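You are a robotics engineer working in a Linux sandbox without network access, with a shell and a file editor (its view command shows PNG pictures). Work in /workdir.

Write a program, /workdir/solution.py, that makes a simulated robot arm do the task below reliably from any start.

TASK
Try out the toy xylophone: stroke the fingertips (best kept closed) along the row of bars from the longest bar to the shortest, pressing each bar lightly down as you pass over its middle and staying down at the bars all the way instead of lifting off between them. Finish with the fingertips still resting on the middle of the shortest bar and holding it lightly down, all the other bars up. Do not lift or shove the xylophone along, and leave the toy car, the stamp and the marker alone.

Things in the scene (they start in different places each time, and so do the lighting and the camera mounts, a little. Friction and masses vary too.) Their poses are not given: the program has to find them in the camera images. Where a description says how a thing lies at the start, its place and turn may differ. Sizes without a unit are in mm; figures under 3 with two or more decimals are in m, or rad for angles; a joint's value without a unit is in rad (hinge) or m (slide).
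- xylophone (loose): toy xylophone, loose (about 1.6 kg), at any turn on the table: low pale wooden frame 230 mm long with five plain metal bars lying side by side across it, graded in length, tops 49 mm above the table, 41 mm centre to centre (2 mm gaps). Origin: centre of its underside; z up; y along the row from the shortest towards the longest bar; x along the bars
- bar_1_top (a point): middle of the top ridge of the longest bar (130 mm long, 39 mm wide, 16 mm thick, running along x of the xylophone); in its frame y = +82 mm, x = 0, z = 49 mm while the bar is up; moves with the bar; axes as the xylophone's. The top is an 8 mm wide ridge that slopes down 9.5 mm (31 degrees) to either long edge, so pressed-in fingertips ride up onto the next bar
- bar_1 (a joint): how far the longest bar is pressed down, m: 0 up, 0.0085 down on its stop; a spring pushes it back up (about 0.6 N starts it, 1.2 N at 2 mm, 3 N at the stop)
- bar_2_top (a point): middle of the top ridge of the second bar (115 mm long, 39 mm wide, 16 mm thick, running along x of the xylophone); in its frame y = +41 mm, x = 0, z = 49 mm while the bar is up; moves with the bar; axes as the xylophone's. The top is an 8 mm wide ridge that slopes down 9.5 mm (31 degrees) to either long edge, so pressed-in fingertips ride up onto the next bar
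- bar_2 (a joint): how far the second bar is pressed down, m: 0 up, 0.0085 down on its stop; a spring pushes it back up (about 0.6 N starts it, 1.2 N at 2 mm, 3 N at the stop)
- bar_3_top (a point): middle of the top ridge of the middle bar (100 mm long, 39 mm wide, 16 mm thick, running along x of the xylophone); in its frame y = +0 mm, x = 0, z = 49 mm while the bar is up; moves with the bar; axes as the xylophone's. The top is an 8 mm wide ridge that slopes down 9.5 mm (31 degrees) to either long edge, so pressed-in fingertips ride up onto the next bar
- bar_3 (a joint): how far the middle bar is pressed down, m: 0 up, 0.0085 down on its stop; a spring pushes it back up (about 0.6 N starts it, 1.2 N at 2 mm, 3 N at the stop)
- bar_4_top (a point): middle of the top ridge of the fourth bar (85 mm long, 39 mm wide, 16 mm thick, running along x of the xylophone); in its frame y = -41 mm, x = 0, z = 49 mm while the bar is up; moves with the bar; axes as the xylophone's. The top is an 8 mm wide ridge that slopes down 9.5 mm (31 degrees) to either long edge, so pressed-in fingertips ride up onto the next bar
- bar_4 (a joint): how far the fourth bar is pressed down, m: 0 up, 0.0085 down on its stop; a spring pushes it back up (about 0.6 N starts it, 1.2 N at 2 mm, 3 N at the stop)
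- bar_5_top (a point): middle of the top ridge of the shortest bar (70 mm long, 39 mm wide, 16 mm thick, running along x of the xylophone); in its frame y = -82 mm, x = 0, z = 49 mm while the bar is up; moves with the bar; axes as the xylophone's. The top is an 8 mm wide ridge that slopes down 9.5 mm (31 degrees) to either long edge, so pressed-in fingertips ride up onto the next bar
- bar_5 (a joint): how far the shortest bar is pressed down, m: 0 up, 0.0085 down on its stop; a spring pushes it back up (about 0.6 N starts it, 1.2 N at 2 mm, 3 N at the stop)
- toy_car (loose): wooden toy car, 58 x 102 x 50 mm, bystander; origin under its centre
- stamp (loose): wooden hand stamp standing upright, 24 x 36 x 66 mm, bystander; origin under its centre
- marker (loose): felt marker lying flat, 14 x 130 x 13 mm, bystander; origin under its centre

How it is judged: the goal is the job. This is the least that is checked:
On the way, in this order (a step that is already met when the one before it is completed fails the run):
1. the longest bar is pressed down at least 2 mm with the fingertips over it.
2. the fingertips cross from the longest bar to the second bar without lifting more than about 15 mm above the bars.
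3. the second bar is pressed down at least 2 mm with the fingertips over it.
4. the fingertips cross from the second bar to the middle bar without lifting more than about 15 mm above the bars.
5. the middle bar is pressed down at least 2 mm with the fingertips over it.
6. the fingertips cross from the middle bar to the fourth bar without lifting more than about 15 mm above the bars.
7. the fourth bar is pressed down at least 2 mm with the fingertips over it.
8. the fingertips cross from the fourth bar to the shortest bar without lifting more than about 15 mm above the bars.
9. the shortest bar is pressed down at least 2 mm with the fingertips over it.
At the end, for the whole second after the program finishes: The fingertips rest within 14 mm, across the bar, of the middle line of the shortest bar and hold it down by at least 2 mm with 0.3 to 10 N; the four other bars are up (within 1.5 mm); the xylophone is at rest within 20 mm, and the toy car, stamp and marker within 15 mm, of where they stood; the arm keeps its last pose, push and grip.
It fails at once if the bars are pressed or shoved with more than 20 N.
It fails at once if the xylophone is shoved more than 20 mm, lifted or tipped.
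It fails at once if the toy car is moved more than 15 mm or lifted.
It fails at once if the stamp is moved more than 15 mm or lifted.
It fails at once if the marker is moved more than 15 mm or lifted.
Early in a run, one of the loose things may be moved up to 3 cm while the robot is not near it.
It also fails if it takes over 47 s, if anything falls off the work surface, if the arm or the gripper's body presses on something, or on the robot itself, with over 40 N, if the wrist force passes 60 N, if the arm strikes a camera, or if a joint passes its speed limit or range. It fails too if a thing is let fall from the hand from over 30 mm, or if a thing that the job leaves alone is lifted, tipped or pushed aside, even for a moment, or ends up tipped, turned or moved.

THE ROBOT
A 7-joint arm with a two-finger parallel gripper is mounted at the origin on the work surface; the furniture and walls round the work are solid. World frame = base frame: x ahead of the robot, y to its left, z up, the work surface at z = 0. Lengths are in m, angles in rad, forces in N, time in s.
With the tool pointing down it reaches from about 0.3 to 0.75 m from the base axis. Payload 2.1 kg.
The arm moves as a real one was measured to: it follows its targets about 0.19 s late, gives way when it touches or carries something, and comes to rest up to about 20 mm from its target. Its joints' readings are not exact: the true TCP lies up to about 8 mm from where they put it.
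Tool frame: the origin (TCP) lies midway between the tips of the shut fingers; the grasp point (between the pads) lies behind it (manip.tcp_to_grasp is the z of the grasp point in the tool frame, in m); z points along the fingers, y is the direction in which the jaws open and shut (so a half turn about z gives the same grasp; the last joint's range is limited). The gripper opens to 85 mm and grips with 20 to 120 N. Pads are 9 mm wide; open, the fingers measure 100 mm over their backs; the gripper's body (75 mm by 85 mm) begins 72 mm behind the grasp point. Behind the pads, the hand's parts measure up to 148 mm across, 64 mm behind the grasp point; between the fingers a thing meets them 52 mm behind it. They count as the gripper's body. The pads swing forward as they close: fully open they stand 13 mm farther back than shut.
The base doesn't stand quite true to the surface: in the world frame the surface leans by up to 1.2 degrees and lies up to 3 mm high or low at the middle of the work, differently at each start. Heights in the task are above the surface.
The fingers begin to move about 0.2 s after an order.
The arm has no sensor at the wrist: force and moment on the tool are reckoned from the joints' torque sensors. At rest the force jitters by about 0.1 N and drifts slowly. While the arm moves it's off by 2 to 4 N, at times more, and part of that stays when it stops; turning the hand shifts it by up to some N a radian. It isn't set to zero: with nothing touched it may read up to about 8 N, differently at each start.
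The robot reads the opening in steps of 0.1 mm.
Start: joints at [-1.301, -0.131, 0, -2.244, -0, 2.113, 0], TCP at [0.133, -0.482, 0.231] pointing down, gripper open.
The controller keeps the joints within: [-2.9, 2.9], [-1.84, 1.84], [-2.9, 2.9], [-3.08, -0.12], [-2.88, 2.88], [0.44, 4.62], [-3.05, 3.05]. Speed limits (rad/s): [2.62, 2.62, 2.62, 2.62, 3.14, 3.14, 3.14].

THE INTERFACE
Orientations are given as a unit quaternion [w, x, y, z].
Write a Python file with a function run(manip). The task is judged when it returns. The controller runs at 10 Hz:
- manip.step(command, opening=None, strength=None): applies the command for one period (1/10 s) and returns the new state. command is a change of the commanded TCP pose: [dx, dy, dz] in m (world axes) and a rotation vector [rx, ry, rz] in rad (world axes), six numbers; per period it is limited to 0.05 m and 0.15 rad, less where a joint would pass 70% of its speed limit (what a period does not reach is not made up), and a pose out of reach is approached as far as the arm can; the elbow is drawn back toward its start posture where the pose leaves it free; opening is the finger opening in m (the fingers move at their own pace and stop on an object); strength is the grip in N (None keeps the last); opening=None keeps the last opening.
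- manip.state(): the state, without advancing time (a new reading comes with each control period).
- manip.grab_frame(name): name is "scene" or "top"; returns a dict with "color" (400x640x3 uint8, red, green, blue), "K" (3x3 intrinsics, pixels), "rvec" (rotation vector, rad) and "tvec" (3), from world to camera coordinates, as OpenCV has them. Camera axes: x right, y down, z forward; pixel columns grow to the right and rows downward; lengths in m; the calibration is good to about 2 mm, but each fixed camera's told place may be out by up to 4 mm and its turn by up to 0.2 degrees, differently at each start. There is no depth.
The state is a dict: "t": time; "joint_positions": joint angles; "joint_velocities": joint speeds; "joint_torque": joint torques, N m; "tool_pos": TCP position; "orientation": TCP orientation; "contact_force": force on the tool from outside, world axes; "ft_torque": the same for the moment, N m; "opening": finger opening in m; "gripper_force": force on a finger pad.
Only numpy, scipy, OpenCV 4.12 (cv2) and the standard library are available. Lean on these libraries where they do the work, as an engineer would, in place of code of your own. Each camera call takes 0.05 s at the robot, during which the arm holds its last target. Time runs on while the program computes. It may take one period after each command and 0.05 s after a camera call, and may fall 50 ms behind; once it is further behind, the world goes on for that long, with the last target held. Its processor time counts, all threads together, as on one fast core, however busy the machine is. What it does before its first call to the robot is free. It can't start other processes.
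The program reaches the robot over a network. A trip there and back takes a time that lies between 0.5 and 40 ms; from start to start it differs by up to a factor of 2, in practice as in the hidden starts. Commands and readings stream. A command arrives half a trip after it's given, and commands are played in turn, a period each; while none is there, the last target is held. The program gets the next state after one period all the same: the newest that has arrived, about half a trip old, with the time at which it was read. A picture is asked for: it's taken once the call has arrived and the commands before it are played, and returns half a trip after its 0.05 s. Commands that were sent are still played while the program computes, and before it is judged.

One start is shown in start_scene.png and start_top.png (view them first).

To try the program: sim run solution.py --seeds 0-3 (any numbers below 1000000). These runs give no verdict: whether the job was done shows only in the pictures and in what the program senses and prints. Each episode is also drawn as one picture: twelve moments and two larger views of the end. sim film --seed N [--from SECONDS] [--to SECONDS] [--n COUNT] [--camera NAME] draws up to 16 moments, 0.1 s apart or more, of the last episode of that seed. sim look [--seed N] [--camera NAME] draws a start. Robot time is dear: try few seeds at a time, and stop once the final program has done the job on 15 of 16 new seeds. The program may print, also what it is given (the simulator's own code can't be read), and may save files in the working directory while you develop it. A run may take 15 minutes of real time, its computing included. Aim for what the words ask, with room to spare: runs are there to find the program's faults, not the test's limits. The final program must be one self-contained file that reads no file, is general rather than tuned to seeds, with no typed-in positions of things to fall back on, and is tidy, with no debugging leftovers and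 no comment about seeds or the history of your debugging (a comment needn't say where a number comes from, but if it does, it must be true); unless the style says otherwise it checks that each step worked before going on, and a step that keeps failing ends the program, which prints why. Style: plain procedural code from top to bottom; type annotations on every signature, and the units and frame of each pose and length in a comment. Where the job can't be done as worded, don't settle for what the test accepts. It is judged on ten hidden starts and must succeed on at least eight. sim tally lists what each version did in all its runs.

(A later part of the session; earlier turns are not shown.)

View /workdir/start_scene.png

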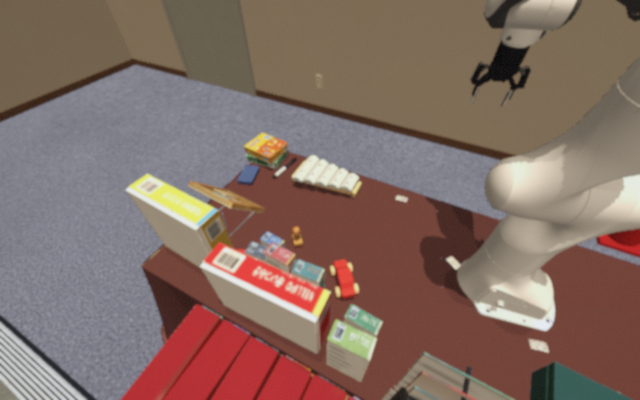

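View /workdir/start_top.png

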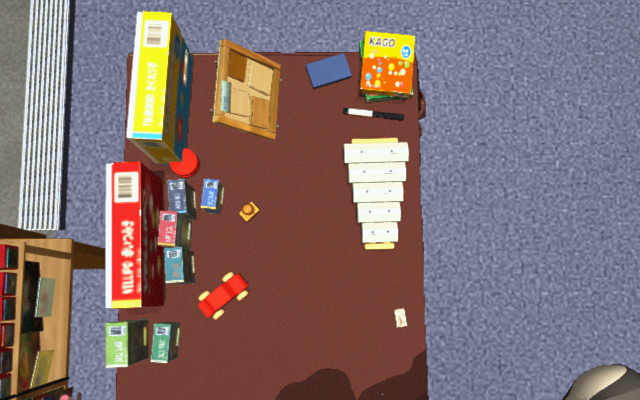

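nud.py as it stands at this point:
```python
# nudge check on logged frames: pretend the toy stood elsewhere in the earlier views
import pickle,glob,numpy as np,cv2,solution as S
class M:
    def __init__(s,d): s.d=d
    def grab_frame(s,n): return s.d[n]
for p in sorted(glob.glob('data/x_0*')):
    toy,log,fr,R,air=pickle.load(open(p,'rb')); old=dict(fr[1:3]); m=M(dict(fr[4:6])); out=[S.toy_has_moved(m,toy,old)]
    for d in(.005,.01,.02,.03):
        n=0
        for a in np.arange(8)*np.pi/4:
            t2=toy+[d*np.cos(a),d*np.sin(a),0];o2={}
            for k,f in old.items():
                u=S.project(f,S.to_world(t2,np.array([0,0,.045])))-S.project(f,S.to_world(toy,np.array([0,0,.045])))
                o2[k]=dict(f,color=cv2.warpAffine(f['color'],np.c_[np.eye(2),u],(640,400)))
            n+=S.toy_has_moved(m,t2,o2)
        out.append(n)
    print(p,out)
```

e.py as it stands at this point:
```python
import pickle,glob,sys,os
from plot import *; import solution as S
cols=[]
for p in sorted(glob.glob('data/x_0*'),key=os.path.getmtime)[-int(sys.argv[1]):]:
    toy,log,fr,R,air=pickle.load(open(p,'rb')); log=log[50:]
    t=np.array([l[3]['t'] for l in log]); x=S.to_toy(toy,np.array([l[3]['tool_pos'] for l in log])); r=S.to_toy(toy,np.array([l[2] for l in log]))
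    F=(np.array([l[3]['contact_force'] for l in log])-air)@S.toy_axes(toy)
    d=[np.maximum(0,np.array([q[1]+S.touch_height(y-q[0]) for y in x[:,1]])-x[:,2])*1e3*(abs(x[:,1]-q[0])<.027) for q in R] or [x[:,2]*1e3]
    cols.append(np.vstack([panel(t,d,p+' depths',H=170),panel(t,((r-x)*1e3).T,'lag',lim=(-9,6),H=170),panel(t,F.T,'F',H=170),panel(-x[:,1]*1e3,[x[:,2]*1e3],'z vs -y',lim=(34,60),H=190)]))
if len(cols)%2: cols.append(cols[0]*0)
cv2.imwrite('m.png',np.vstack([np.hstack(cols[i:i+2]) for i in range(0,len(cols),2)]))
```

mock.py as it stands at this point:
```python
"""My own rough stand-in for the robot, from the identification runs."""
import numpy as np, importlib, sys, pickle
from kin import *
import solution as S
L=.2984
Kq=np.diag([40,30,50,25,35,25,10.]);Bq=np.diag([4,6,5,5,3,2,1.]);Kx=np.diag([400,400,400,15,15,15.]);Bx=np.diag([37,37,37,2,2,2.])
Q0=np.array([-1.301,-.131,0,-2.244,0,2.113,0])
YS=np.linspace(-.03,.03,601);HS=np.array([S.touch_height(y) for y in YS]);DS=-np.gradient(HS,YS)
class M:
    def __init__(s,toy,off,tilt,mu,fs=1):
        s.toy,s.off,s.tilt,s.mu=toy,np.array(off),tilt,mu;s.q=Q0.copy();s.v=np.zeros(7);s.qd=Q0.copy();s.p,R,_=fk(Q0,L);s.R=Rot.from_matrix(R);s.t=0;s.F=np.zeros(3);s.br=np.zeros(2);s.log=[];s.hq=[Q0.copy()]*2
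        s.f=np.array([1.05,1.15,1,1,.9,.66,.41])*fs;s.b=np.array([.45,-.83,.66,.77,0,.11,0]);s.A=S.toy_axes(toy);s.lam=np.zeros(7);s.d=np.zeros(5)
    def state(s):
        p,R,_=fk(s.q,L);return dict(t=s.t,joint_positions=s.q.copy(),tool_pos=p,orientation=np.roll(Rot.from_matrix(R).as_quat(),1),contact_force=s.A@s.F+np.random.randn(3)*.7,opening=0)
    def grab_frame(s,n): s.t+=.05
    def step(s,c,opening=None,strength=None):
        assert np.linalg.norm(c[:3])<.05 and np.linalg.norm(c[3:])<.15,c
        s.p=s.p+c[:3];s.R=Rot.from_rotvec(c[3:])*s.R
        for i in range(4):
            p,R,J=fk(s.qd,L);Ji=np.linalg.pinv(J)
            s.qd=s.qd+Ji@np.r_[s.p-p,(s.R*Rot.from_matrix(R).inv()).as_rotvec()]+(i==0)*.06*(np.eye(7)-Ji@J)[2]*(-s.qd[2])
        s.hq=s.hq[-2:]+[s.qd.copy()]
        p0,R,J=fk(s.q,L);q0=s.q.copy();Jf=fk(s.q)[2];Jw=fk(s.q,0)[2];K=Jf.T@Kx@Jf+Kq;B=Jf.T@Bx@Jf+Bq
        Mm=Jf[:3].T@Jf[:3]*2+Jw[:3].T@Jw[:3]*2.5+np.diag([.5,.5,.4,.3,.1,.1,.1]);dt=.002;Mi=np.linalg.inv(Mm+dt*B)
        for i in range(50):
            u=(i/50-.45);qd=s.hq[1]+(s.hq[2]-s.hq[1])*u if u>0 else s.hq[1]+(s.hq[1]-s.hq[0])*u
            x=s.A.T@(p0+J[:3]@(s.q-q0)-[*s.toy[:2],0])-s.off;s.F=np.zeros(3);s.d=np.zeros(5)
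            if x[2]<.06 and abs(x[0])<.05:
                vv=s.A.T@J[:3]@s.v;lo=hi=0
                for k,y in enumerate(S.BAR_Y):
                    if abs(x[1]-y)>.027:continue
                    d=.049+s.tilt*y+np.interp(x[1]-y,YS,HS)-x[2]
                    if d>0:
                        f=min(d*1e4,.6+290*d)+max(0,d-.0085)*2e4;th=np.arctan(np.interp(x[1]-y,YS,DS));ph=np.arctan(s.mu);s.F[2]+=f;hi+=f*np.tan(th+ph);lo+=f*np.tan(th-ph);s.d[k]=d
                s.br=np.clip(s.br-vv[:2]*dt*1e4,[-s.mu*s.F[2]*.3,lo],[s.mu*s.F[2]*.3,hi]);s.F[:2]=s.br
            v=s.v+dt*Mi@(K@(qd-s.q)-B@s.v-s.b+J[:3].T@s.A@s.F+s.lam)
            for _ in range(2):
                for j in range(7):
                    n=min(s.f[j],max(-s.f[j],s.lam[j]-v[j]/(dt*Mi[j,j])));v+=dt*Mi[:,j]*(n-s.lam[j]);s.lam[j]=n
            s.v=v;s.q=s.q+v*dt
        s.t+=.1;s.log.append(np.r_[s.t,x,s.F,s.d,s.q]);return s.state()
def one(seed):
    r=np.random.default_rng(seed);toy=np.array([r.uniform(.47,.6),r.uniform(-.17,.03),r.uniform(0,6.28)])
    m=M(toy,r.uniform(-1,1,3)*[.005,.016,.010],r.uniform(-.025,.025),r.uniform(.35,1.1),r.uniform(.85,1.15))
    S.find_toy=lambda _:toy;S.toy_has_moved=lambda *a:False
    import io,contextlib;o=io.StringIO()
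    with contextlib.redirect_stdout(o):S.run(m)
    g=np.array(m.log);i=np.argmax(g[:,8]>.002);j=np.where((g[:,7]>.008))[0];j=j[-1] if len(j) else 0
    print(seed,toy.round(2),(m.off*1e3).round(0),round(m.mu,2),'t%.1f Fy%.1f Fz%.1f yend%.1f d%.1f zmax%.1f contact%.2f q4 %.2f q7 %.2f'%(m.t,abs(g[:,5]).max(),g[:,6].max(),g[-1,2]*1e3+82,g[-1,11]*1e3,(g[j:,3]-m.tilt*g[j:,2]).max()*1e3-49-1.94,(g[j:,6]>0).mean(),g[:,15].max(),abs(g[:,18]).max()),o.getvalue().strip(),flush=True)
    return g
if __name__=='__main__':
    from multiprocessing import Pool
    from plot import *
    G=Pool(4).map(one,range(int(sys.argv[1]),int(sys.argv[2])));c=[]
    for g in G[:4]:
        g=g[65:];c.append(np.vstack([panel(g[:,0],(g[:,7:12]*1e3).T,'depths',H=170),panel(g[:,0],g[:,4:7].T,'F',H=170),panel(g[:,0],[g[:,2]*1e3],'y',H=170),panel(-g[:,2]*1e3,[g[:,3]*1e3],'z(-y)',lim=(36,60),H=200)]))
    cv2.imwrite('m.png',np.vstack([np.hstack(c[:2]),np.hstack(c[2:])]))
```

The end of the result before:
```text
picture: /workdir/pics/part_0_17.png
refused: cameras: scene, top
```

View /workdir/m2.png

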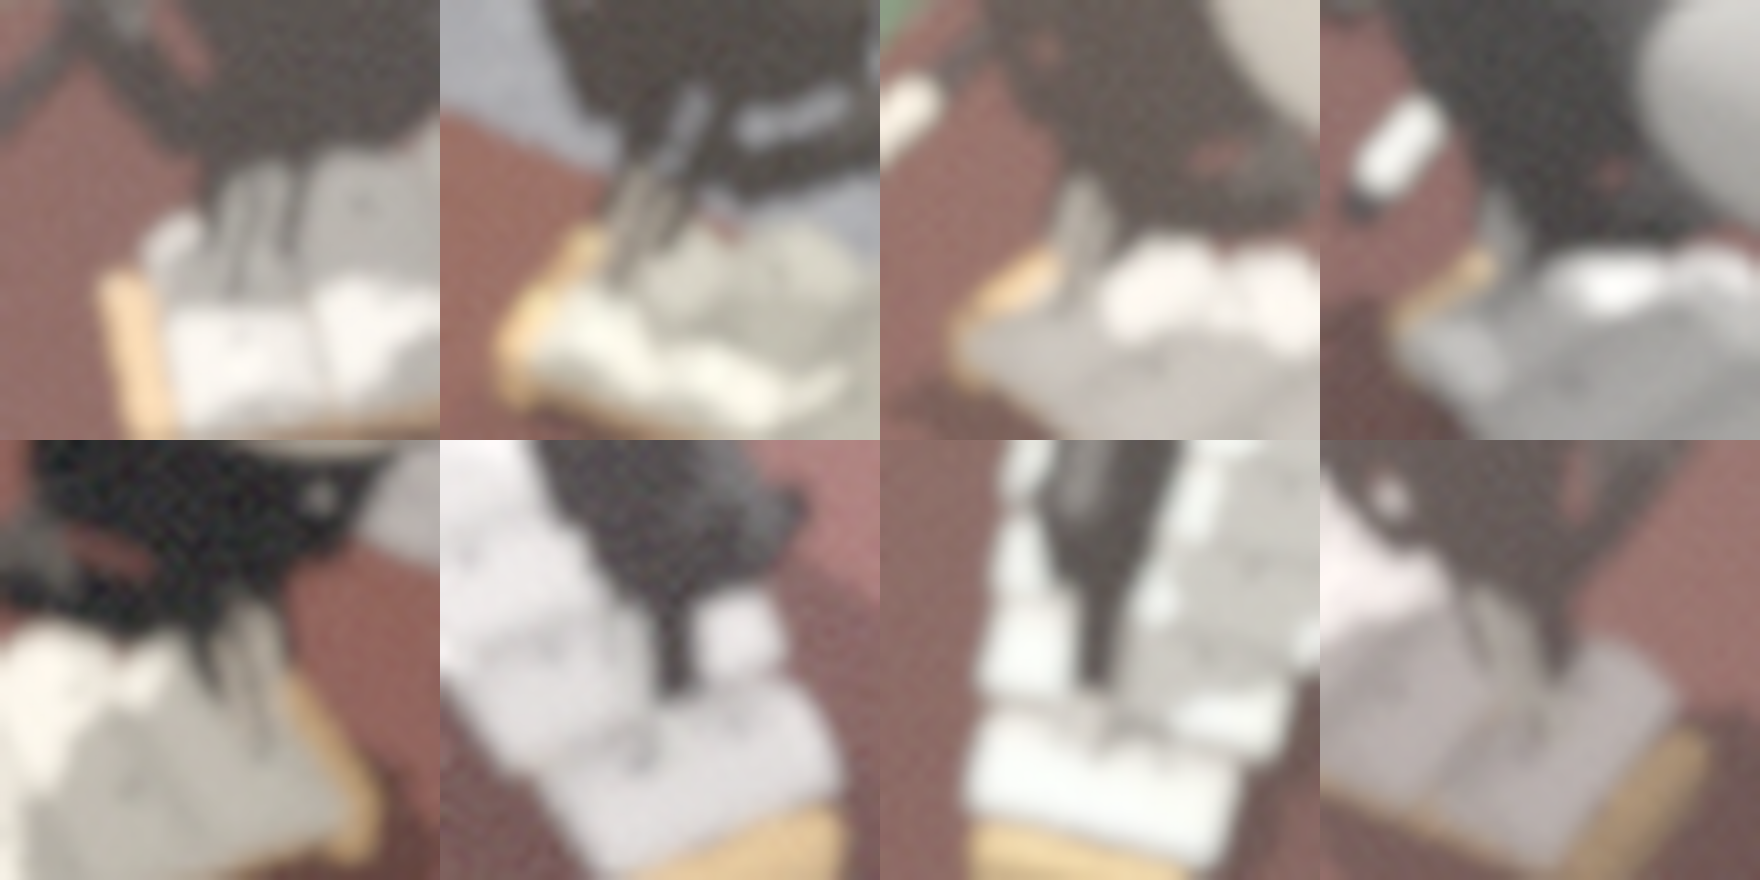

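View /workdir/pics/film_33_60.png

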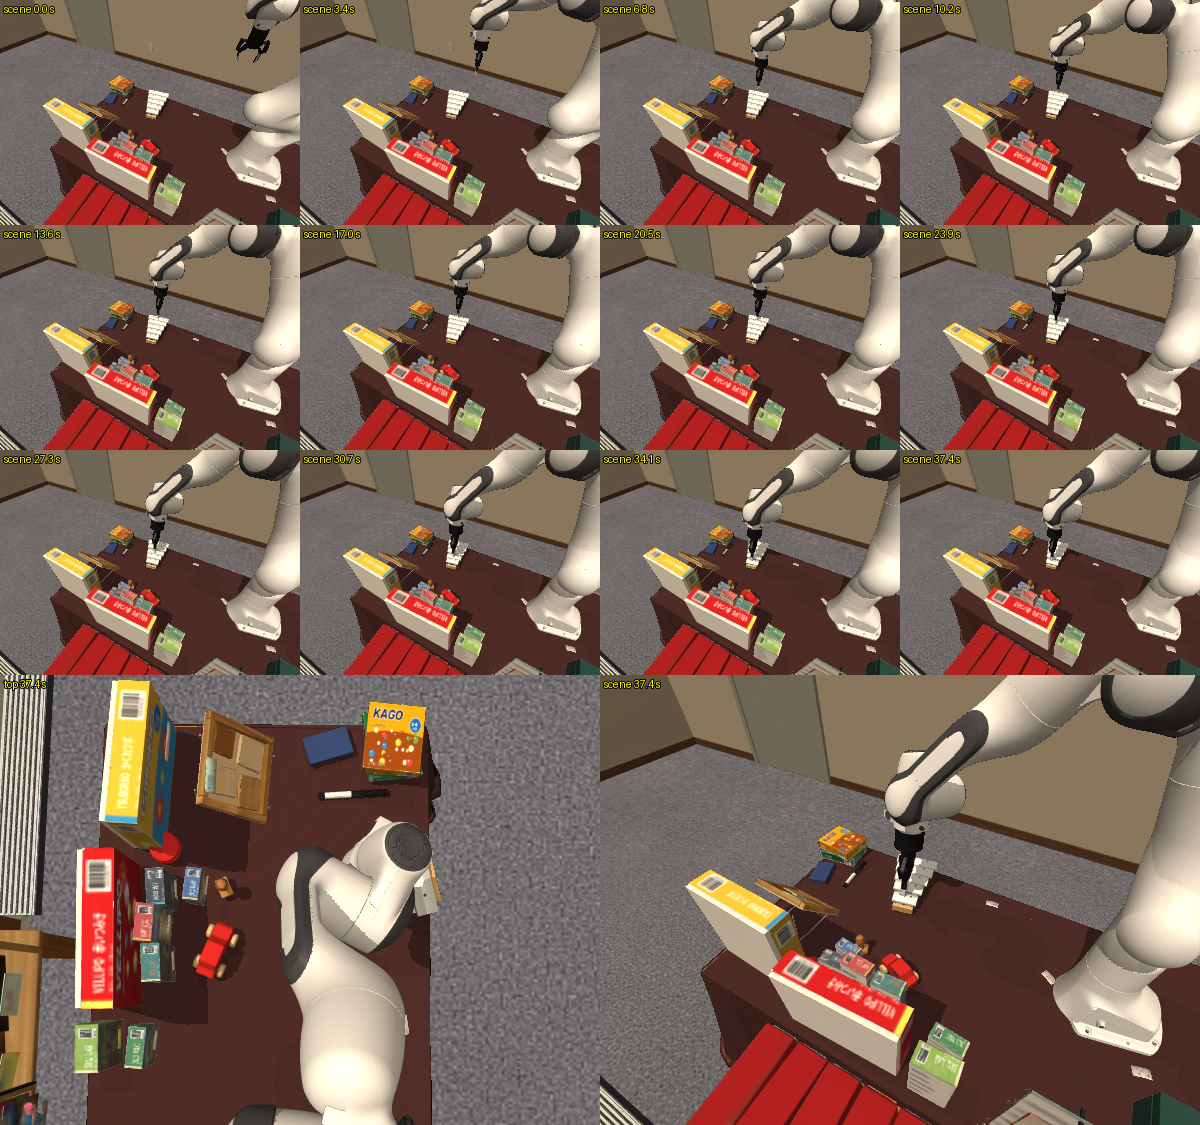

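```bash
cd /workdir; (cat solution.py wrap.txt; cat <<'E'
_thm=toy_has_moved; _n=[0]
def toy_has_moved(*a):
    _n[0]+=1; return _thm(*a) or _n[0]==1
E
) > forced.py; sim run forced.py --seeds 19; python3 nud.py; awk 'length>100' solution.py; sed -n '1,100p;215,470p' solution.py
```

```text
seed 19: ran (43.88 s, 0.12 s of it while the program computed)
  peaks (forces smoothed over 0.04 s; joint_speed as a share of its limit): {'wrist_N': 5.14, 'joint_speed': 0.29}
  printed:
    1 t 24.8 ridge dy -12.2 z 52.4  tip x -0.2 y -1.8
    2 t 28.7 ridge dy -12.2 z 51.3  tip x -0.1 y -4.3
    3 t 32.5 ridge dy -12.2 z 51.0  tip x 0.0 y -2.0
    4 t 36.3 ridge dy -12.2 z 50.0  tip x -0.3 y -3.4
    5 t 40.1 ridge dy -12.2 z 49.6  tip x -0.2 y -2.6
    Done: five bars pressed; the shortest is held 5.8 mm down, 2.5 mm from its middle line.
    toy [ 5.300e-01 -4.000e-03  5.999e+00] frames 14 drift after [ 0. -0.  0.]
seed 19 drawn, picture: /workdir/pics/film_35_19.png
1 run
data/x_0.478_1.68.pkl [False, 1, 7, 8, 8]
data/x_0.484_5.59.pkl [False, 0, 7, 8, 8]
data/x_0.495_4.13.pkl [False, 0, 8, 8, 8]
data/x_0.501_0.66.pkl [False, 0, 6, 8, 8]
data/x_0.506_1.39.pkl [False, 0, 7, 8, 8]
data/x_0.519_2.27.pkl [False, 0, 6, 8, 8]
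data/x_0.526_3.38.pkl [False, 0, 5, 7, 7]
data/x_0.530_6.00.pkl [False, 0, 8, 8, 8]
data/x_0.537_1.27.pkl [False, 0, 8, 8, 8]
data/x_0.539_-0.04.pkl [False, 0, 7, 8, 8]
data/x_0.547_4.63.pkl [False, 0, 5, 8, 8]
data/x_0.596_3.03.pkl [False, 0, 6, 7, 7]
"""Stroke the shut fingertips along a toy xylophone, longest bar to shortest.

The top camera finds the toy and two touches on the longest bar find its ridge
exactly. The tips then run along the row below the level of the ridges and sink
at each bar's middle until they feel its stop, which gives the height for the
next. The hand leans back a little, so that the ends of the fingers ride over the
ridges like a ski and do not shove the toy.

Units: m, rad, N, s. The toy frame has its origin under the toy's centre, x along
the bars, y towards the longest bar and z up. A toy pose is (x, y, yaw) of that
frame in the world frame.
"""
from dataclasses import dataclass
from typing import Any

import cv2
import numpy as np
from scipy.ndimage import map_coordinates
from scipy.optimize import least_squares
from scipy.spatial.transform import Rotation

# The xylophone: m, toy frame, longest bar first.
BAR_Y = np.array([0.082, 0.041, 0.0, -0.041, -0.082])
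BAR_LENGTH = np.array([0.130, 0.115, 0.100, 0.085, 0.070])
BAR_WIDTH = 0.039
PITCH = 0.041
RIDGE_WIDTH = 0.008
RIDGE_Z = 0.049
EDGE_Z = 0.0395
FLANK_SLOPE = (RIDGE_Z - EDGE_Z) / ((BAR_WIDTH - RIDGE_WIDTH) / 2)
TRAVEL = 0.0085
SPRING_PRELOAD = 0.6  # N
SPRING_RATE = 290.0  # N/m
TIP_FRICTION_ANGLE = 0.55  # rad

# The stroke: m, toy frame; each y is that of the TCP from a bar's middle line.
LEAN = np.radians(15.0)  # rad from upright, wrist trailing
TIP_WIDTH = 0.015  # over both shut fingers, along the stroke
PROBE_Y = (0.010, -0.006)
PRESS_Y = -0.003
# Way onto a bar, as TCP heights above its ridge: the fingers' front edge clears the ridge.
GLIDE_Y = (PRESS_Y, 0.005, 0.013, 0.023, PRESS_Y + PITCH)
GLIDE_Z = (-0.003, -0.0003, -0.0003, -0.004, -0.0045)
HOLD_DEPTH = 0.006  # how far the shortest bar is down at the end
HOVER_Z = 0.069
ARRIVAL_Z = 0.12
TRANSIT_Z = 0.20
STAND_OFF = 0.33  # arc by which the hand keeps out of the top camera's way
STROKE_STEP = 0.0015  # per period
PRESS_STEP = 0.0009  # per period
JAM_LAG = 0.008  # the tips count as caught this far behind their path
FORCE_LIMIT = 15.0  # N, change from the reading in the air

# The arm: modified DH rows (a in m, d in m, alpha in rad) and a model of its give.
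PERIOD = 0.1  # s
DH = ((0.0, 0.333, 0.0), (0.0, 0.0, -np.pi / 2), (0.0, 0.316, np.pi / 2),
      (0.0825, 0.0, np.pi / 2), (-0.0825, 0.384, -np.pi / 2),
      (0.0, 0.0, np.pi / 2), (0.088, 0.0, np.pi / 2))
FLANGE_Z = 0.107  # m, along the last joint's axis
TCP_Z = 0.2984  # m, along the last joint's axis
JOINT_STIFFNESS = np.diag([40.0, 30.0, 50.0, 25.0, 35.0, 25.0, 10.0])  # N m/rad
FLANGE_STIFFNESS = np.diag([400.0] * 3 + [15.0] * 3)  # N/m, N m/rad
JOINT_FRICTION = np.array([1.0, 1.1, 1.0, 1.0, 0.9, 0.65, 0.4])  # N m
GRIP = 60.0  # N
TURN_RATE = 0.85  # rad/s, the most on average over a move

# Share of the position error corrected per period, along the toy's x, y and z.
NO_GAIN = np.zeros(3)
FREE_GAIN = np.array([0.2, 0.2, 0.2])
STROKE_GAIN = np.array([0.15, 0.03, 0.15])
PRESS_GAIN = np.array([0.1, 0.08, 0.0])
NO_LOAD = np.zeros(3)


class StepFailed(Exception):
    """A step of the job did not work; the message says why."""


@dataclass
class Arm:
    """What is kept from one control period to the next."""
    manip: Any
    state: dict
    toy: np.ndarray  # toy pose
    sent_pos: np.ndarray  # commanded TCP position: m, world frame
    sent_rot: Rotation  # commanded TCP orientation, world frame
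    rot: Rotation  # wanted TCP orientation, world frame
    path: list  # last three wanted TCP positions, newest last: m, world frame
    trim: np.ndarray  # steady correction of the command: m and rad, world axes
    air_force: np.ndarray  # force read with nothing touched: N, world axes


# ---------------------------------------------------------------- geometry

def toy_axes(toy: np.ndarray) -> np.ndarray:
    """Rotation matrix from the toy frame to the world frame."""
    return Rotation.from_euler("z", toy[2]).as_matrix()


def to_world(toy: np.ndarray, points: np.ndarray) -> np.ndarray:
        hull = cv2.convexHull(project(old, to_world(toy, bars_outline()[0])))
        inside = cv2.fillConvexPoly(np.zeros(old["color"].shape[:2], np.uint8),
                                    hull.round().astype(np.int32), 1)
        around = cv2.dilate(inside, np.ones((25, 25), np.uint8)) > inside
        table = np.median(old["color"][around], axis=0)
        pale = paleness(old) > 0.8 * np.median(paleness(old)[inside > 0])
        bars = cv2.erode(inside & pale, np.ones((3, 3), np.uint8)) > 0
        if np.sum(table_likeness(manip.grab_frame(name), table)[bars] > 0.7) > 12:
            return True
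    return False


# ------------------------------------------------------------------ moving

def jacobians(joints: np.ndarray) -> tuple[np.ndarray, np.ndarray]:
    """Jacobians (world axes) of the flange and of the TCP at joint angles (rad)."""
    origin, turn, origins, axes = np.zeros(3), np.eye(3), [], []
    for (a, d, alpha), angle in zip(DH, joints):
        origin = origin + a * turn[:, 0]
        turn = turn @ Rotation.from_euler("XZ", [alpha, angle]).as_matrix()
        origin = origin + d * turn[:, 2]
        origins.append(origin)
        axes.append(turn[:, 2])
    flange, tcp = (np.hstack([np.cross(axes, origin + z * axes[-1] - origins), axes]).T
                   for z in (FLANGE_Z, TCP_Z))
    return flange, tcp


def tip(arm: Arm) -> np.ndarray:
    """TCP position as read: m, toy frame."""
    return to_toy(arm.toy, arm.state["tool_pos"])


def lag(arm: Arm) -> np.ndarray:
    """Where the TCP is due by now, less where it is: m, toy axes."""
    return to_toy(arm.toy, arm.path[0]) - tip(arm)


def follow(arm: Arm, point: np.ndarray, gain: np.ndarray, load: np.ndarray = NO_LOAD) -> None:
    """Spend one period leading the TCP to point (m, toy frame).

    The command is set beyond the point by as much as the arm gives under its
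    joints' friction and under the expected load (N, toy axes).
    """
    axes, target = toy_axes(arm.toy), to_world(arm.toy, point)
    turn_error = arm.rot * Rotation.from_quat(np.roll(arm.state["orientation"], -1)).inv()
    correction = np.r_[axes @ (gain * lag(arm)), 0.5 * gain.max() * turn_error.as_rotvec()]
    arm.trim += correction

    flange, tcp = jacobians(arm.state["joint_positions"])
    twist = np.r_[target - arm.path[-1], 0.0, 0.0, 0.0] / PERIOD + 3.0 * correction
    friction = JOINT_FRICTION * np.tanh(np.linalg.pinv(tcp) @ twist / 0.005)
    stiffness = flange.T @ FLANGE_STIFFNESS @ flange + JOINT_STIFFNESS
    lead = arm.trim + tcp @ np.linalg.solve(stiffness, friction - tcp[:3].T @ axes @ load)

    pos, rot = target + lead[:3], Rotation.from_rotvec(lead[3:]) * arm.rot
    command = np.r_[pos - arm.sent_pos, (rot * arm.sent_rot.inv()).as_rotvec()]
    arm.state = arm.manip.step(command, opening=0.0, strength=GRIP)
    arm.sent_pos, arm.sent_rot, arm.path = pos, rot, arm.path[1:] + [target]


def move(arm: Arm, goal: np.ndarray, seconds: float, gain: np.ndarray = NO_GAIN,
         rot: Rotation | None = None) -> None:
    """Move smoothly to goal (m, toy frame) and, if given, to rot (world frame)."""
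    start, start_rot = to_toy(arm.toy, arm.path[-1]), arm.rot
    turn = np.zeros(3) if rot is None else (rot * start_rot.inv()).as_rotvec()
    seconds = max(seconds, np.linalg.norm(turn) / TURN_RATE)
    for phase in np.linspace(0.0, np.pi, round(seconds / PERIOD) + 1)[1:]:
        share = (1.0 - np.cos(phase)) / 2
        arm.rot = Rotation.from_rotvec(share * turn) * start_rot
        follow(arm, start + share * (goal - start), gain)


def check_force(arm: Arm) -> None:
    """Back off and stop if the hand meets far more force than a bar gives."""
    force = np.linalg.norm(arm.state["contact_force"] - arm.air_force)
    if force > FORCE_LIMIT:
        move(arm, tip(arm) + [0.0, 0.0, 0.02], 0.5)
        raise StepFailed(f"the hand met an unexpected {force:.0f} N")


def stroke_orientation(arm: Arm) -> Rotation:
    """Leaning hand (world frame) with its jaws along the row.

    Of the two such turns it takes the one that spares both time and the last joint.
    """
    tool_x = arm.rot.apply([1.0, 0.0, 0.0])
    swing = np.arctan2(arm.toy[1], arm.toy[0]) - np.arctan2(arm.path[-1][1], arm.path[-1][0])
    neutral = np.arctan2(tool_x[1], tool_x[0]) + 0.8 * swing
    yaw = arm.toy[2] + np.pi * np.round((neutral - arm.toy[2]) / np.pi)
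    lean = Rotation.from_rotvec(-LEAN * toy_axes(arm.toy)[:, 0])
    return lean * Rotation.from_euler("xz", [np.pi, yaw])


# ----------------------------------------------------------------- the job

def approach(arm: Arm) -> dict:
    """Take a last look from beside the toy, then hover over the longest bar.

    Returns the top camera's frame from that look.
    """
    hover = np.array([0.0, BAR_Y[0] + PROBE_Y[0], HOVER_Z])  # m, toy frame
    above = np.array([hover[0], hover[1], ARRIVAL_Z])  # m, toy frame
    for attempt in range(2):
        swing = Rotation.from_euler("z", -STAND_OFF / np.hypot(*arm.toy[:2]))
        beside = swing.apply([arm.toy[0], arm.toy[1], TRANSIT_Z])  # m, world frame
        if attempt:
            move(arm, above, 0.6)
        move(arm, to_toy(arm.toy, beside), 1.4 if attempt else 2.0, rot=stroke_orientation(arm))
        views = {name: arm.manip.grab_frame(name) for name in ("top", "scene")}
        arm.toy = find_toy(arm.manip)
        move(arm, above, 1.6, rot=stroke_orientation(arm))
        move(arm, hover, 1.5, FREE_GAIN)
        move(arm, hover, 0.5, FREE_GAIN)
        if not toy_has_moved(arm.manip, arm.toy, views):
            break
    else:
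        raise StepFailed("the xylophone keeps moving")
    if arm.state["opening"] > 0.002:
        raise StepFailed("the fingers did not shut")
    if np.linalg.norm(lag(arm)) > 0.010:
        raise StepFailed("the hand did not reach its place over the longest bar")
    arm.air_force = arm.state["contact_force"]
    return views["top"]


def press(arm: Arm, reach: float, stop_z: float = -np.inf,
          load: np.ndarray = NO_LOAD) -> np.ndarray:
    """Lower the tips by at most reach (m), until a bar's stop halts them.

    First contact and sticking joints also halt them briefly, so a halt counts
    only if it lasts or comes near stop_z, the height expected (m, toy frame).
    load (N, toy axes) is what the tips bear at the start. Returns where they
    halted: m, toy frame.
    """
    point, start_z, halts = to_toy(arm.toy, arm.path[-1]), tip(arm)[2], 0
    for _ in range(round(reach / PRESS_STEP)):
        before = tip(arm)
        point[2] -= PRESS_STEP
        follow(arm, point, PRESS_GAIN, load)
        check_force(arm)
        _, y, z = tip(arm)
        down_flank = FLANK_SLOPE * min(abs(y - before[1]), 0.0004)
        halts = halts + 1 if before[2] - z - down_flank < 0.15 * PRESS_STEP else 0
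        lasting = halts >= 2 and z < start_z - 0.0015 and lag(arm)[2] < -0.003
        if lasting or (halts and z < stop_z + 0.0015):
            arm.path = [to_world(arm.toy, np.array([point[0], point[1], z]))] * 3
            return tip(arm)
    raise StepFailed("the fingertips did not feel a bar go down to its stop")


def ridge_misfit(ridge: np.ndarray, touches: list) -> np.ndarray:
    """Height errors (m) of stops felt (m, toy frame) for a ridge at (y, z)."""
    return np.array([ridge[1] + touch_height(y - ridge[0]) - TRAVEL - z for _, y, z in touches])


def hop(arm: Arm, y: float, z: float) -> None:
    """Rise off a pressed bar to height z, then go along the row to y (m, toy frame)."""
    move(arm, np.array([0.0, tip(arm)[1], z]), 0.7)
    move(arm, np.array([0.0, y, z]), 1.1, FREE_GAIN)


def feel_first_ridge(arm: Arm) -> np.ndarray:
    """Touch the longest bar either side of its ridge.

    Returns the ridge's (y, z) as the arm reads them: m, toy frame.
    """
    ridge = np.array([BAR_Y[0], RIDGE_Z])
    for attempt in range(2):
        if attempt:
            hop(arm, ridge[0] + PROBE_Y[0], ridge[1] + 0.005)
        outer = press(arm, 0.06)
        hop(arm, ridge[0] + PROBE_Y[1], outer[2] + TRAVEL + 0.009)
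        inner = press(arm, 0.04)
        fit = least_squares(ridge_misfit, ridge, args=([outer, inner],), diff_step=0.01,
                            bounds=(ridge - [0.016, 0.03], ridge + [0.016, 0.03]))
        shift, ridge = fit.x[0] - ridge[0], fit.x
        if np.abs(fit.fun).max() < 0.001 and abs(shift) < 0.013:
            return ridge
    raise StepFailed("the longest bar does not feel as the camera showed it")


def press_bar(arm: Arm, ridge: np.ndarray, number: int, load: np.ndarray) -> np.ndarray:
    """Press down the bar whose ridge is expected at (y, z) (m, toy frame).

    load (N, toy axes) is what the tips bear at the start. Returns the ridge
    with its height as felt.
    """
    _, y, z = press(arm, 0.025, ridge[1] + touch_height(PRESS_Y) - TRAVEL, load)
    felt = z + TRAVEL - touch_height(y - ridge[0])
    if abs(y - ridge[0]) > 0.010 or abs(felt - ridge[1]) > 0.004:
        raise StepFailed(f"bar {number} did not go down at its middle as expected")
    return np.array([ridge[0], felt])


def glide(arm: Arm, ridge: np.ndarray) -> np.ndarray:
    """Slide off the pressed bar onto the next, whose ridge is at (y, z) (m, toy frame).

    Caught tips wait and rise a little rather than shove the toy. Returns the
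    load (N, toy axes) they bear on arriving.
    """
    y, lift = GLIDE_Y[-1], 0.0  # m; y from the next bar's middle line
    while y > PRESS_Y:
        if lag(arm)[1] < -JAM_LAG:
            lift += 0.0003
        else:
            y = max(y - STROKE_STEP, PRESS_Y)
        if lift > 0.006:
            raise StepFailed("the fingertips are caught on a bar")
        z = np.interp(y, GLIDE_Y, GLIDE_Z) + lift
        load = sum(bar_load(at, touch_height(at) - z, True) for at in (y, y - PITCH))
        follow(arm, np.array([0.0, ridge[0] + y, ridge[1] + z]), STROKE_GAIN, load)
        check_force(arm)
    return load


def hold(arm: Arm, ridge: np.ndarray) -> tuple[float, float]:
    """Ease off the stop and rest on the bar with its ridge at (y, z) (m, toy frame).

    Returns how far the bar is down and how far the TCP is from its middle line (m).
    """
    x, y, _ = tip(arm)
    top = ridge[1] + touch_height(y - ridge[0])  # m, toy frame
    arm.path = [arm.state["tool_pos"]] * 3
    for depth in np.r_[np.linspace(TRAVEL, HOLD_DEPTH, 5), [HOLD_DEPTH] * 7]:
        follow(arm, np.array([x, y, top - depth]), PRESS_GAIN, bar_load(0.0, depth, False))
    _, y, z = tip(arm)
    depth = ridge[1] + touch_height(y - ridge[0]) - z
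    if abs(y - ridge[0]) > 0.010 or depth < 0.0035:
        raise StepFailed("the fingertips did not stay down on the shortest bar")
    return depth, abs(y - ridge[0])


def run(manip: Any) -> None:
    """Do the job, or print why it was given up."""
    try:
        toy = find_toy(manip)
        state = manip.state()
        pos, rot = state["tool_pos"], Rotation.from_quat(np.roll(state["orientation"], -1))
        arm = Arm(manip, state, toy, pos, rot, rot, [pos] * 3, np.zeros(6), state["contact_force"])
        top_view = approach(arm)
        ridge = feel_first_ridge(arm)  # (y, z): m, toy frame
        hop(arm, ridge[0] + PRESS_Y, ridge[1] + touch_height(PRESS_Y) + 0.001)
        ridge = press_bar(arm, ridge, 1, NO_LOAD)
        for number in range(2, len(BAR_Y) + 1):
            ridge = ridge - [PITCH, 0.0]
            load = glide(arm, ridge)
            ridge = press_bar(arm, ridge, number, load)
        depth, off_middle = hold(arm, ridge)
        if toy_has_moved(manip, arm.toy, {"top": top_view}):
            raise StepFailed("the stroke shifted the xylophone")
        print(f"Done: five bars pressed; the shortest is held {depth * 1000:.1f} mm down, "
              f"{off_middle * 1000:.1f} mm from its middle line.")
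    except StepFailed as reason:
        print(f"Stopped: {reason}.")
```

```bash
cd /workdir; python3 - <<'E'
s=open('solution.py').read()
def rep(a,b):
    global s
    assert s.count(a)==1,a
    s=s.replace(a,b)
rep('abs(shift) < 0.013','abs(shift) < 0.015')
rep('''The top camera finds the toy and two touches on the longest bar find its ridge
exactly. The tips then run along the row below the level of the ridges and sink
at each bar's middle until they feel its stop, which gives the height for the
next. The hand leans back a little, so that the ends of the fingers ride over the
ridges like a ski and do not shove the toy.''','''The top camera finds the toy, and two touches on the longest bar correct for the
errors of camera and arm. The tips then run along the row no higher than the
ridges and sink at each bar's middle until they feel its stop, which gives the
height for the next. The hand leans back a little, so that the ends of the
fingers ride over the ridges like a ski and do not shove the toy.''')
rep('''    """Touch the longest bar either side of its ridge.
''','''    """Touch the longest bar either side of its ridge, again if that is far off.
''')
rep('''    ridge = np.array([BAR_Y[0], RIDGE_Z])
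''','''    ridge = np.array([BAR_Y[0], RIDGE_Z])  # (y, z): m, toy frame
''')
rep('''    twist = np.r_[''','''    # Each joint's friction opposes the way it has to turn, fading below 0.005 rad/s.
    twist = np.r_[''')
open('solution.py','w').write(s)
E
(cat solution.py wrap.txt; cat <<'E'
_ft=find_toy
def find_toy(m):
    t=_ft(m); return np.r_[to_world(t,np.array([0,.005,0]))[:2],t[2]]
E
) > forced.py; sim run forced.py --seeds 19;  OMP_NUM_THREADS=1 python3 mock.py 100 180 > mock.txt; grep -c Done mock.txt; grep Stopped mock.txt; python3 e.py 1
```

```text
seed 19: ran (37.52 s)
  peaks (forces smoothed over 0.04 s; joint_speed as a share of its limit): {'wrist_N': 6.05, 'joint_speed': 0.28}
  printed:
    1 t 18.4 ridge dy -10.1 z 50.8  tip x -0.5 y -1.7
    2 t 22.2 ridge dy -10.1 z 50.3  tip x 0.0 y -4.0
    3 t 26.1 ridge dy -10.1 z 49.4  tip x -0.1 y -2.8
    4 t 29.9 ridge dy -10.1 z 48.8  tip x -0.1 y -3.6
    5 t 33.7 ridge dy -10.1 z 48.1  tip x -0.2 y -2.7
    Done: five bars pressed; the shortest is held 5.7 mm down, 2.5 mm from its middle line.
    toy [5.320e-01 1.000e-03 5.998e+00] frames 9 drift after [-0.  0. -0.]
seed 19 drawn, picture: /workdir/pics/film_36_19.png
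1 run
80
```

```bash
cd /workdir; cat > h.py <<'E'
import pickle,glob,numpy as np,solution as S
np.set_printoptions(precision=2,suppress=True,linewidth=200)
for p in sorted(glob.glob('data/x_0*')):
    toy,log,fr,R,air=pickle.load(open(p,'rb'))
    x=S.to_toy(toy,np.array([l[3]['tool_pos'] for l in log]))*1e3
    ends=[i for i in range(len(log)-1) if log[i][0]=='press' and log[i+1][0]!='press'][:3]
    print(p,'dy %.1f'%(R[0][0]*1e3-82),[x[i,1:] for i in ends])
    if '_6.00' in p:
        for e in ends[:2]: print('   ',-np.diff(x[e-22:e+1,2]))
E
python3 h.py
```

```text
data/x_0.478_1.68.pkl dy -0.2 [array([90.77, 39.86]), array([75.03, 43.15]), array([75.81, 43.25])]
data/x_0.484_5.59.pkl dy -4.9 [array([92.87, 39.8 ]), array([77.92, 45.33]), array([75.23, 45.77])]
data/x_0.495_4.13.pkl dy 3.4 [array([92.5 , 39.23]), array([76.6 , 42.01]), array([82.17, 42.01])]
data/x_0.501_0.66.pkl dy -1.0 [array([88.78, 36.38]), array([72.89, 39.36]), array([77.28, 39.32])]
data/x_0.506_1.39.pkl dy 0.3 [array([90.93, 41.14]), array([75.88, 44.34]), array([77.98, 44.45])]
data/x_0.519_2.27.pkl dy 5.9 [array([91.42, 42.37]), array([77.73, 44.18]), array([82.8 , 44.23])]
data/x_0.526_3.38.pkl dy 5.0 [array([92.26, 39.74]), array([77.17, 42.02]), array([83.37, 42.05])]
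data/x_0.530_6.00.pkl dy -12.2 [array([92.73, 35.11]), array([77.51, 43.2 ]), array([68.01, 45.46])]
    [0.9  0.89 0.89 0.89 0.89 0.73 0.51 0.48 0.55 0.61 0.62 0.61 0.6  0.6  0.6  0.6  0.6  0.6  0.6  0.6  0.12 0.22]
    [-0.06 -0.04  0.02  0.04  0.16  0.51  0.64  0.62  0.61  0.61  0.6   0.62  0.62  0.62  0.62  0.62  0.62  0.62  0.62  0.62  0.11 -0.  ]
data/x_0.532_6.00.pkl dy -10.1 [array([92.39, 33.56]), array([78.71, 40.4 ]), array([70.19, 43.81])]
    [ 0.88  0.88  0.88  0.88  0.89  0.89  0.89  0.89  0.89  0.89  0.89  0.89  0.89  0.89  0.89  0.89  0.89  0.89  0.89  0.59 -0.03 -0.01]
    [-0.06  0.02  0.18  0.52  0.85  0.89  0.68  0.55  0.55  0.6   0.64  0.65  0.64  0.62  0.62  0.62  0.62  0.63  0.63  0.17 -0.01  0.04]
data/x_0.537_1.27.pkl dy 0.3 [array([90.06, 41.36]), array([74.7 , 44.33]), array([77.56, 44.41])]
data/x_0.539_-0.04.pkl dy -8.5 [array([89.47, 37.82]), array([75.94, 43.07]), array([71.29, 43.93])]
data/x_0.547_4.63.pkl dy 5.8 [array([92.47, 41.98]), array([75.59, 43.5 ]), array([85.11, 43.91])]
data/x_0.596_3.03.pkl dy 11.4 [array([91.31, 41.45]), array([75.24, 37.53]), array([89.21, 41.74])]
```

```bash
cd /workdir; python3 - <<'E'
s=open('solution.py').read()
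def rep(a,b):
    global s
    assert s.count(a)==1,a
    s=s.replace(a,b)
a=s.index('def feel_first_ridge'); b=s.index('def glide')
s=s[:a]+'''def press_middle(arm: Arm, ridge: np.ndarray, load: np.ndarray = NO_LOAD) -> np.ndarray:
    """Press down the bar with its ridge at (y, z) (m, toy frame); otherwise as press."""
    return press(arm, 0.025, ridge[1] + touch_height(PRESS_Y) - TRAVEL, load)


def press_first_bar(arm: Arm) -> np.ndarray:
    """Feel either side of the longest bar's ridge, then press the bar at its middle.

    That press tests the estimate, which is off if the first touch met the frame.
    Returns the ridge's (y, z) as the arm reads them: m, toy frame.
    """
    ridge = np.array([BAR_Y[0], RIDGE_Z])  # (y, z): m, toy frame
    bounds = (ridge - [0.022, 0.03], ridge + [0.022, 0.03])
    touches = [press(arm, 0.06)]
    hop(arm, ridge[0] + PROBE_Y[1], touches[0][2] + TRAVEL + 0.009)
    touches.append(press(arm, 0.04))
    for _ in range(3):
        ridge = least_squares(ridge_misfit, ridge, bounds=bounds, diff_step=0.01,
                              args=(touches[-2:],)).x
        hop(arm, ridge[0] + PRESS_Y, ridge[1] + touch_height(PRESS_Y) + 0.0015)
        touches.append(press_middle(arm, ridge))
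        error = ridge_misfit(ridge, touches)[-1]
        if abs(error) < 0.001:
            return ridge - [0.0, error]
    raise StepFailed("the longest bar does not feel as the camera showed it")


'''+s[b:]
rep('def hold(','''def press_next_bar(arm: Arm, pressed: np.ndarray, number: int) -> np.ndarray:
    """Stroke on from the pressed bar's ridge at (y, z) (m, toy frame) and press the next.

    Returns that bar's ridge, with its height as felt.
    """
    ridge = pressed - [PITCH, 0.0]
    load = glide(arm, ridge)
    touch = press_middle(arm, ridge, load)
    error = ridge_misfit(ridge, [touch])[0]
    if abs(touch[1] - ridge[0]) > 0.010 or abs(error) > 0.004:
        raise StepFailed(f"bar {number} did not go down at its middle as expected")
    return ridge - [0.0, error]


def hold(''')
a=s.index('        ridge = feel_first_ridge'); b=s.index('        depth, off_middle =')
s=s[:a]+'''        ridge = press_first_bar(arm)  # (y, z): m, toy frame
        for number in range(2, len(BAR_Y) + 1):
            ridge = press_next_bar(arm, ridge, number)
'''+s[b:]
open('solution.py','w').write(s)
m=open('mock.py').read()
m=m.replace("                s.br=np.clip","                s.F[2]+=max(0,.0302+s.tilt*.1-x[2])*2e4\n                s.br=np.clip").replace("abs(x[1]-y)>.027","abs(x[1]-y)>.026").replace("[.005,.016,.010]","[.005,.019,.010]")
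open('mock.py','w').write(m)
w=open('wrap.txt').read()
a=w.index('_pb=press_bar');b=w.index('class _M')
w=w[:a]+'''def _note(f):
    def g(arm,*a):
        r=f(arm,*a); _R.append(r); n=len(_R); print(n,'t',round(arm.state['t'],1),'ridge dy %.1f z %.1f  tip x %.1f y %.1f'%((r[0]-BAR_Y[n-1])*1e3,r[1]*1e3,tip(arm)[0]*1e3,(tip(arm)[1]-r[0])*1e3)); return r
    return g
press_first_bar=_note(press_first_bar); press_next_bar=_note(press_next_bar)
'''+w[b:]
open('wrap.txt','w').write(w)
E
OMP_NUM_THREADS=1 python3 mock.py 100 200 > mock.txt; grep -c Done mock.txt; grep Stopped mock.txt; grep -E 'yend(-[6-9]|-1[0-9]|[2-9]|1[0-9])| t4' mock.txt | cut -c1-110
(cat solution.py wrap.txt; cat <<'E'
_ft=find_toy
def find_toy(m):
    t=_ft(m); return np.r_[to_world(t,np.array([0,.005,0]))[:2],t[2]]
E
) > forced.py; sim run forced.py --seeds 19
```

```text
99
196 [ 0.58 -0.09  4.57] [  4. -15. -10.] 0.63 t12.4 Fy0.0 Fz5.1 yend189.9 d0.0 zmax-20.7 contact1.00 q4 -1.12 q7 1.65 Stopped: the fingertips did not feel a bar go down to its stop.
115 [ 0.56 -0.05  3.42] [  3. -19.  -8.] 0.66 t38.8 Fy6.0 Fz5.6 yend11.7 d5.9 zmax-5.0 contact0.99 q4 -1.80 q7
178 [ 0.57 -0.16  0.02] [ 3. -8.  2.] 0.91 t38.4 Fy7.7 Fz5.6 yend3.2 d5.8 zmax-1.8 contact0.80 q4 -2.04 q7 0.5
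162 [ 0.48 -0.12  4.05] [  3. -19.   2.] 0.51 t38.3 Fy3.4 Fz6.0 yend8.6 d6.8 zmax-5.2 contact1.00 q4 -1.77 q7 
196 [ 0.58 -0.09  4.57] [  4. -15. -10.] 0.63 t12.4 Fy0.0 Fz5.1 yend189.9 d0.0 zmax-20.7 contact1.00 q4 -1.12 
seed 19: ran (41.42 s)
  peaks (forces smoothed over 0.04 s; joint_speed as a share of its limit): {'wrist_N': 6.04, 'joint_speed': 0.28}
  printed:
    1 t 22.3 ridge dy -9.6 z 50.6  tip x 0.7 y -2.1
    2 t 26.1 ridge dy -9.6 z 50.3  tip x 0.0 y -4.6
    3 t 30.0 ridge dy -9.6 z 49.3  tip x -0.2 y -3.0
    4 t 33.8 ridge dy -9.6 z 48.6  tip x -0.2 y -2.7
    5 t 37.6 ridge dy -9.6 z 48.2  tip x -0.2 y -4.0
    Done: five bars pressed; the shortest is held 5.9 mm down, 3.9 mm from its middle line.
    toy [5.320e-01 1.000e-03 5.998e+00] frames 9 drift after [-0.   -0.02  0.  ]
seed 19 drawn, picture: /workdir/pics/film_37_19.png
1 run
```

```bash
cd /workdir; python3 - <<'E'
s=open('solution.py').read()
def rep(a,b):
    global s
    assert s.count(a)==1,a
    s=s.replace(a,b)
rep('''def hop(''','''def fit_ridge(touches: list) -> np.ndarray:
    """The longest bar's ridge (y, z) that best fits stops felt on it: m, toy frame.

    Of equally good fits it takes the one nearest to where the camera saw it.
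    """
    shifts = np.linspace(-0.022, 0.022, 177)
    errors = np.array([ridge_misfit(np.array([BAR_Y[0] + shift, 0.0]), touches)
                       for shift in shifts])
    best = np.argmin(errors.std(axis=1) + 0.01 * np.abs(shifts))
    return np.array([BAR_Y[0] + shifts[best], -errors[best].mean()])


def hop(''')
rep('''    ridge = np.array([BAR_Y[0], RIDGE_Z])  # (y, z): m, toy frame
    bounds = (ridge - [0.022, 0.03], ridge + [0.022, 0.03])
    touches = [press(arm, 0.06)]
    hop(arm, ridge[0] + PROBE_Y[1],''','''    touches = [press(arm, 0.07)]
    hop(arm, BAR_Y[0] + PROBE_Y[1],''')
rep('''least_squares(ridge_misfit, ridge, bounds=bounds, diff_step=0.01,
                              args=(touches[-2:],)).x''','fit_ridge(touches[-2:])')
open('solution.py','w').write(s)
E
OMP_NUM_THREADS=1 python3 mock.py 100 200 > mock.txt; grep -c Done mock.txt; grep Stopped mock.txt; grep -E 'yend(-[6-9]|-1[0-9]|[2-9]|1[0-9])| t4' mock.txt | cut -c1-110
(cat solution.py wrap.txt; cat <<'E'
_ft=find_toy
def find_toy(m):
    t=_ft(m); return np.r_[to_world(t,np.array([0,.005,0]))[:2],t[2]]
E
) > forced.py; sim run forced.py --seeds 19
```

```text
99
103 [ 0.51 -0.13  1.14] [ 4. 14. -8.] 0.85 t20.9 Fy8.6 Fz10.8 yend156.4 d0.0 zmax7.3 contact0.60 q4 -2.24 q7 2.39 Stopped: the hand met an unexpected 15 N.
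103 [ 0.51 -0.13  1.14] [ 4. 14. -8.] 0.85 t20.9 Fy8.6 Fz10.8 yend156.4 d0.0 zmax7.3 contact0.60 q4 -2.24 q7 2
149 [ 0.48 -0.12  1.39] [ 2. -2. -6.] 1.09 t37.5 Fy7.8 Fz7.6 yend-6.3 d6.3 zmax2.1 contact0.67 q4 -2.24 q7 1.4
seed 19: ran (41.52 s)
  peaks (forces smoothed over 0.04 s; joint_speed as a share of its limit): {'wrist_N': 6.05, 'joint_speed': 0.28}
  printed:
    1 t 22.4 ridge dy -17.8 z 52.3  tip x -0.0 y -2.0
    2 t 26.3 ridge dy -17.8 z 51.3  tip x -0.1 y -4.6
    3 t 30.1 ridge dy -17.8 z 50.9  tip x -0.1 y -2.4
    4 t 33.9 ridge dy -17.8 z 50.0  tip x -0.3 y -3.5
    5 t 37.7 ridge dy -17.8 z 49.6  tip x -0.3 y -2.9
    Done: five bars pressed; the shortest is held 5.8 mm down, 2.7 mm from its middle line.
    toy [5.320e-01 1.000e-03 5.998e+00] frames 9 drift after [ 0.  0. -0.]
seed 19 drawn, picture: /workdir/pics/film_38_19.png
1 run
```

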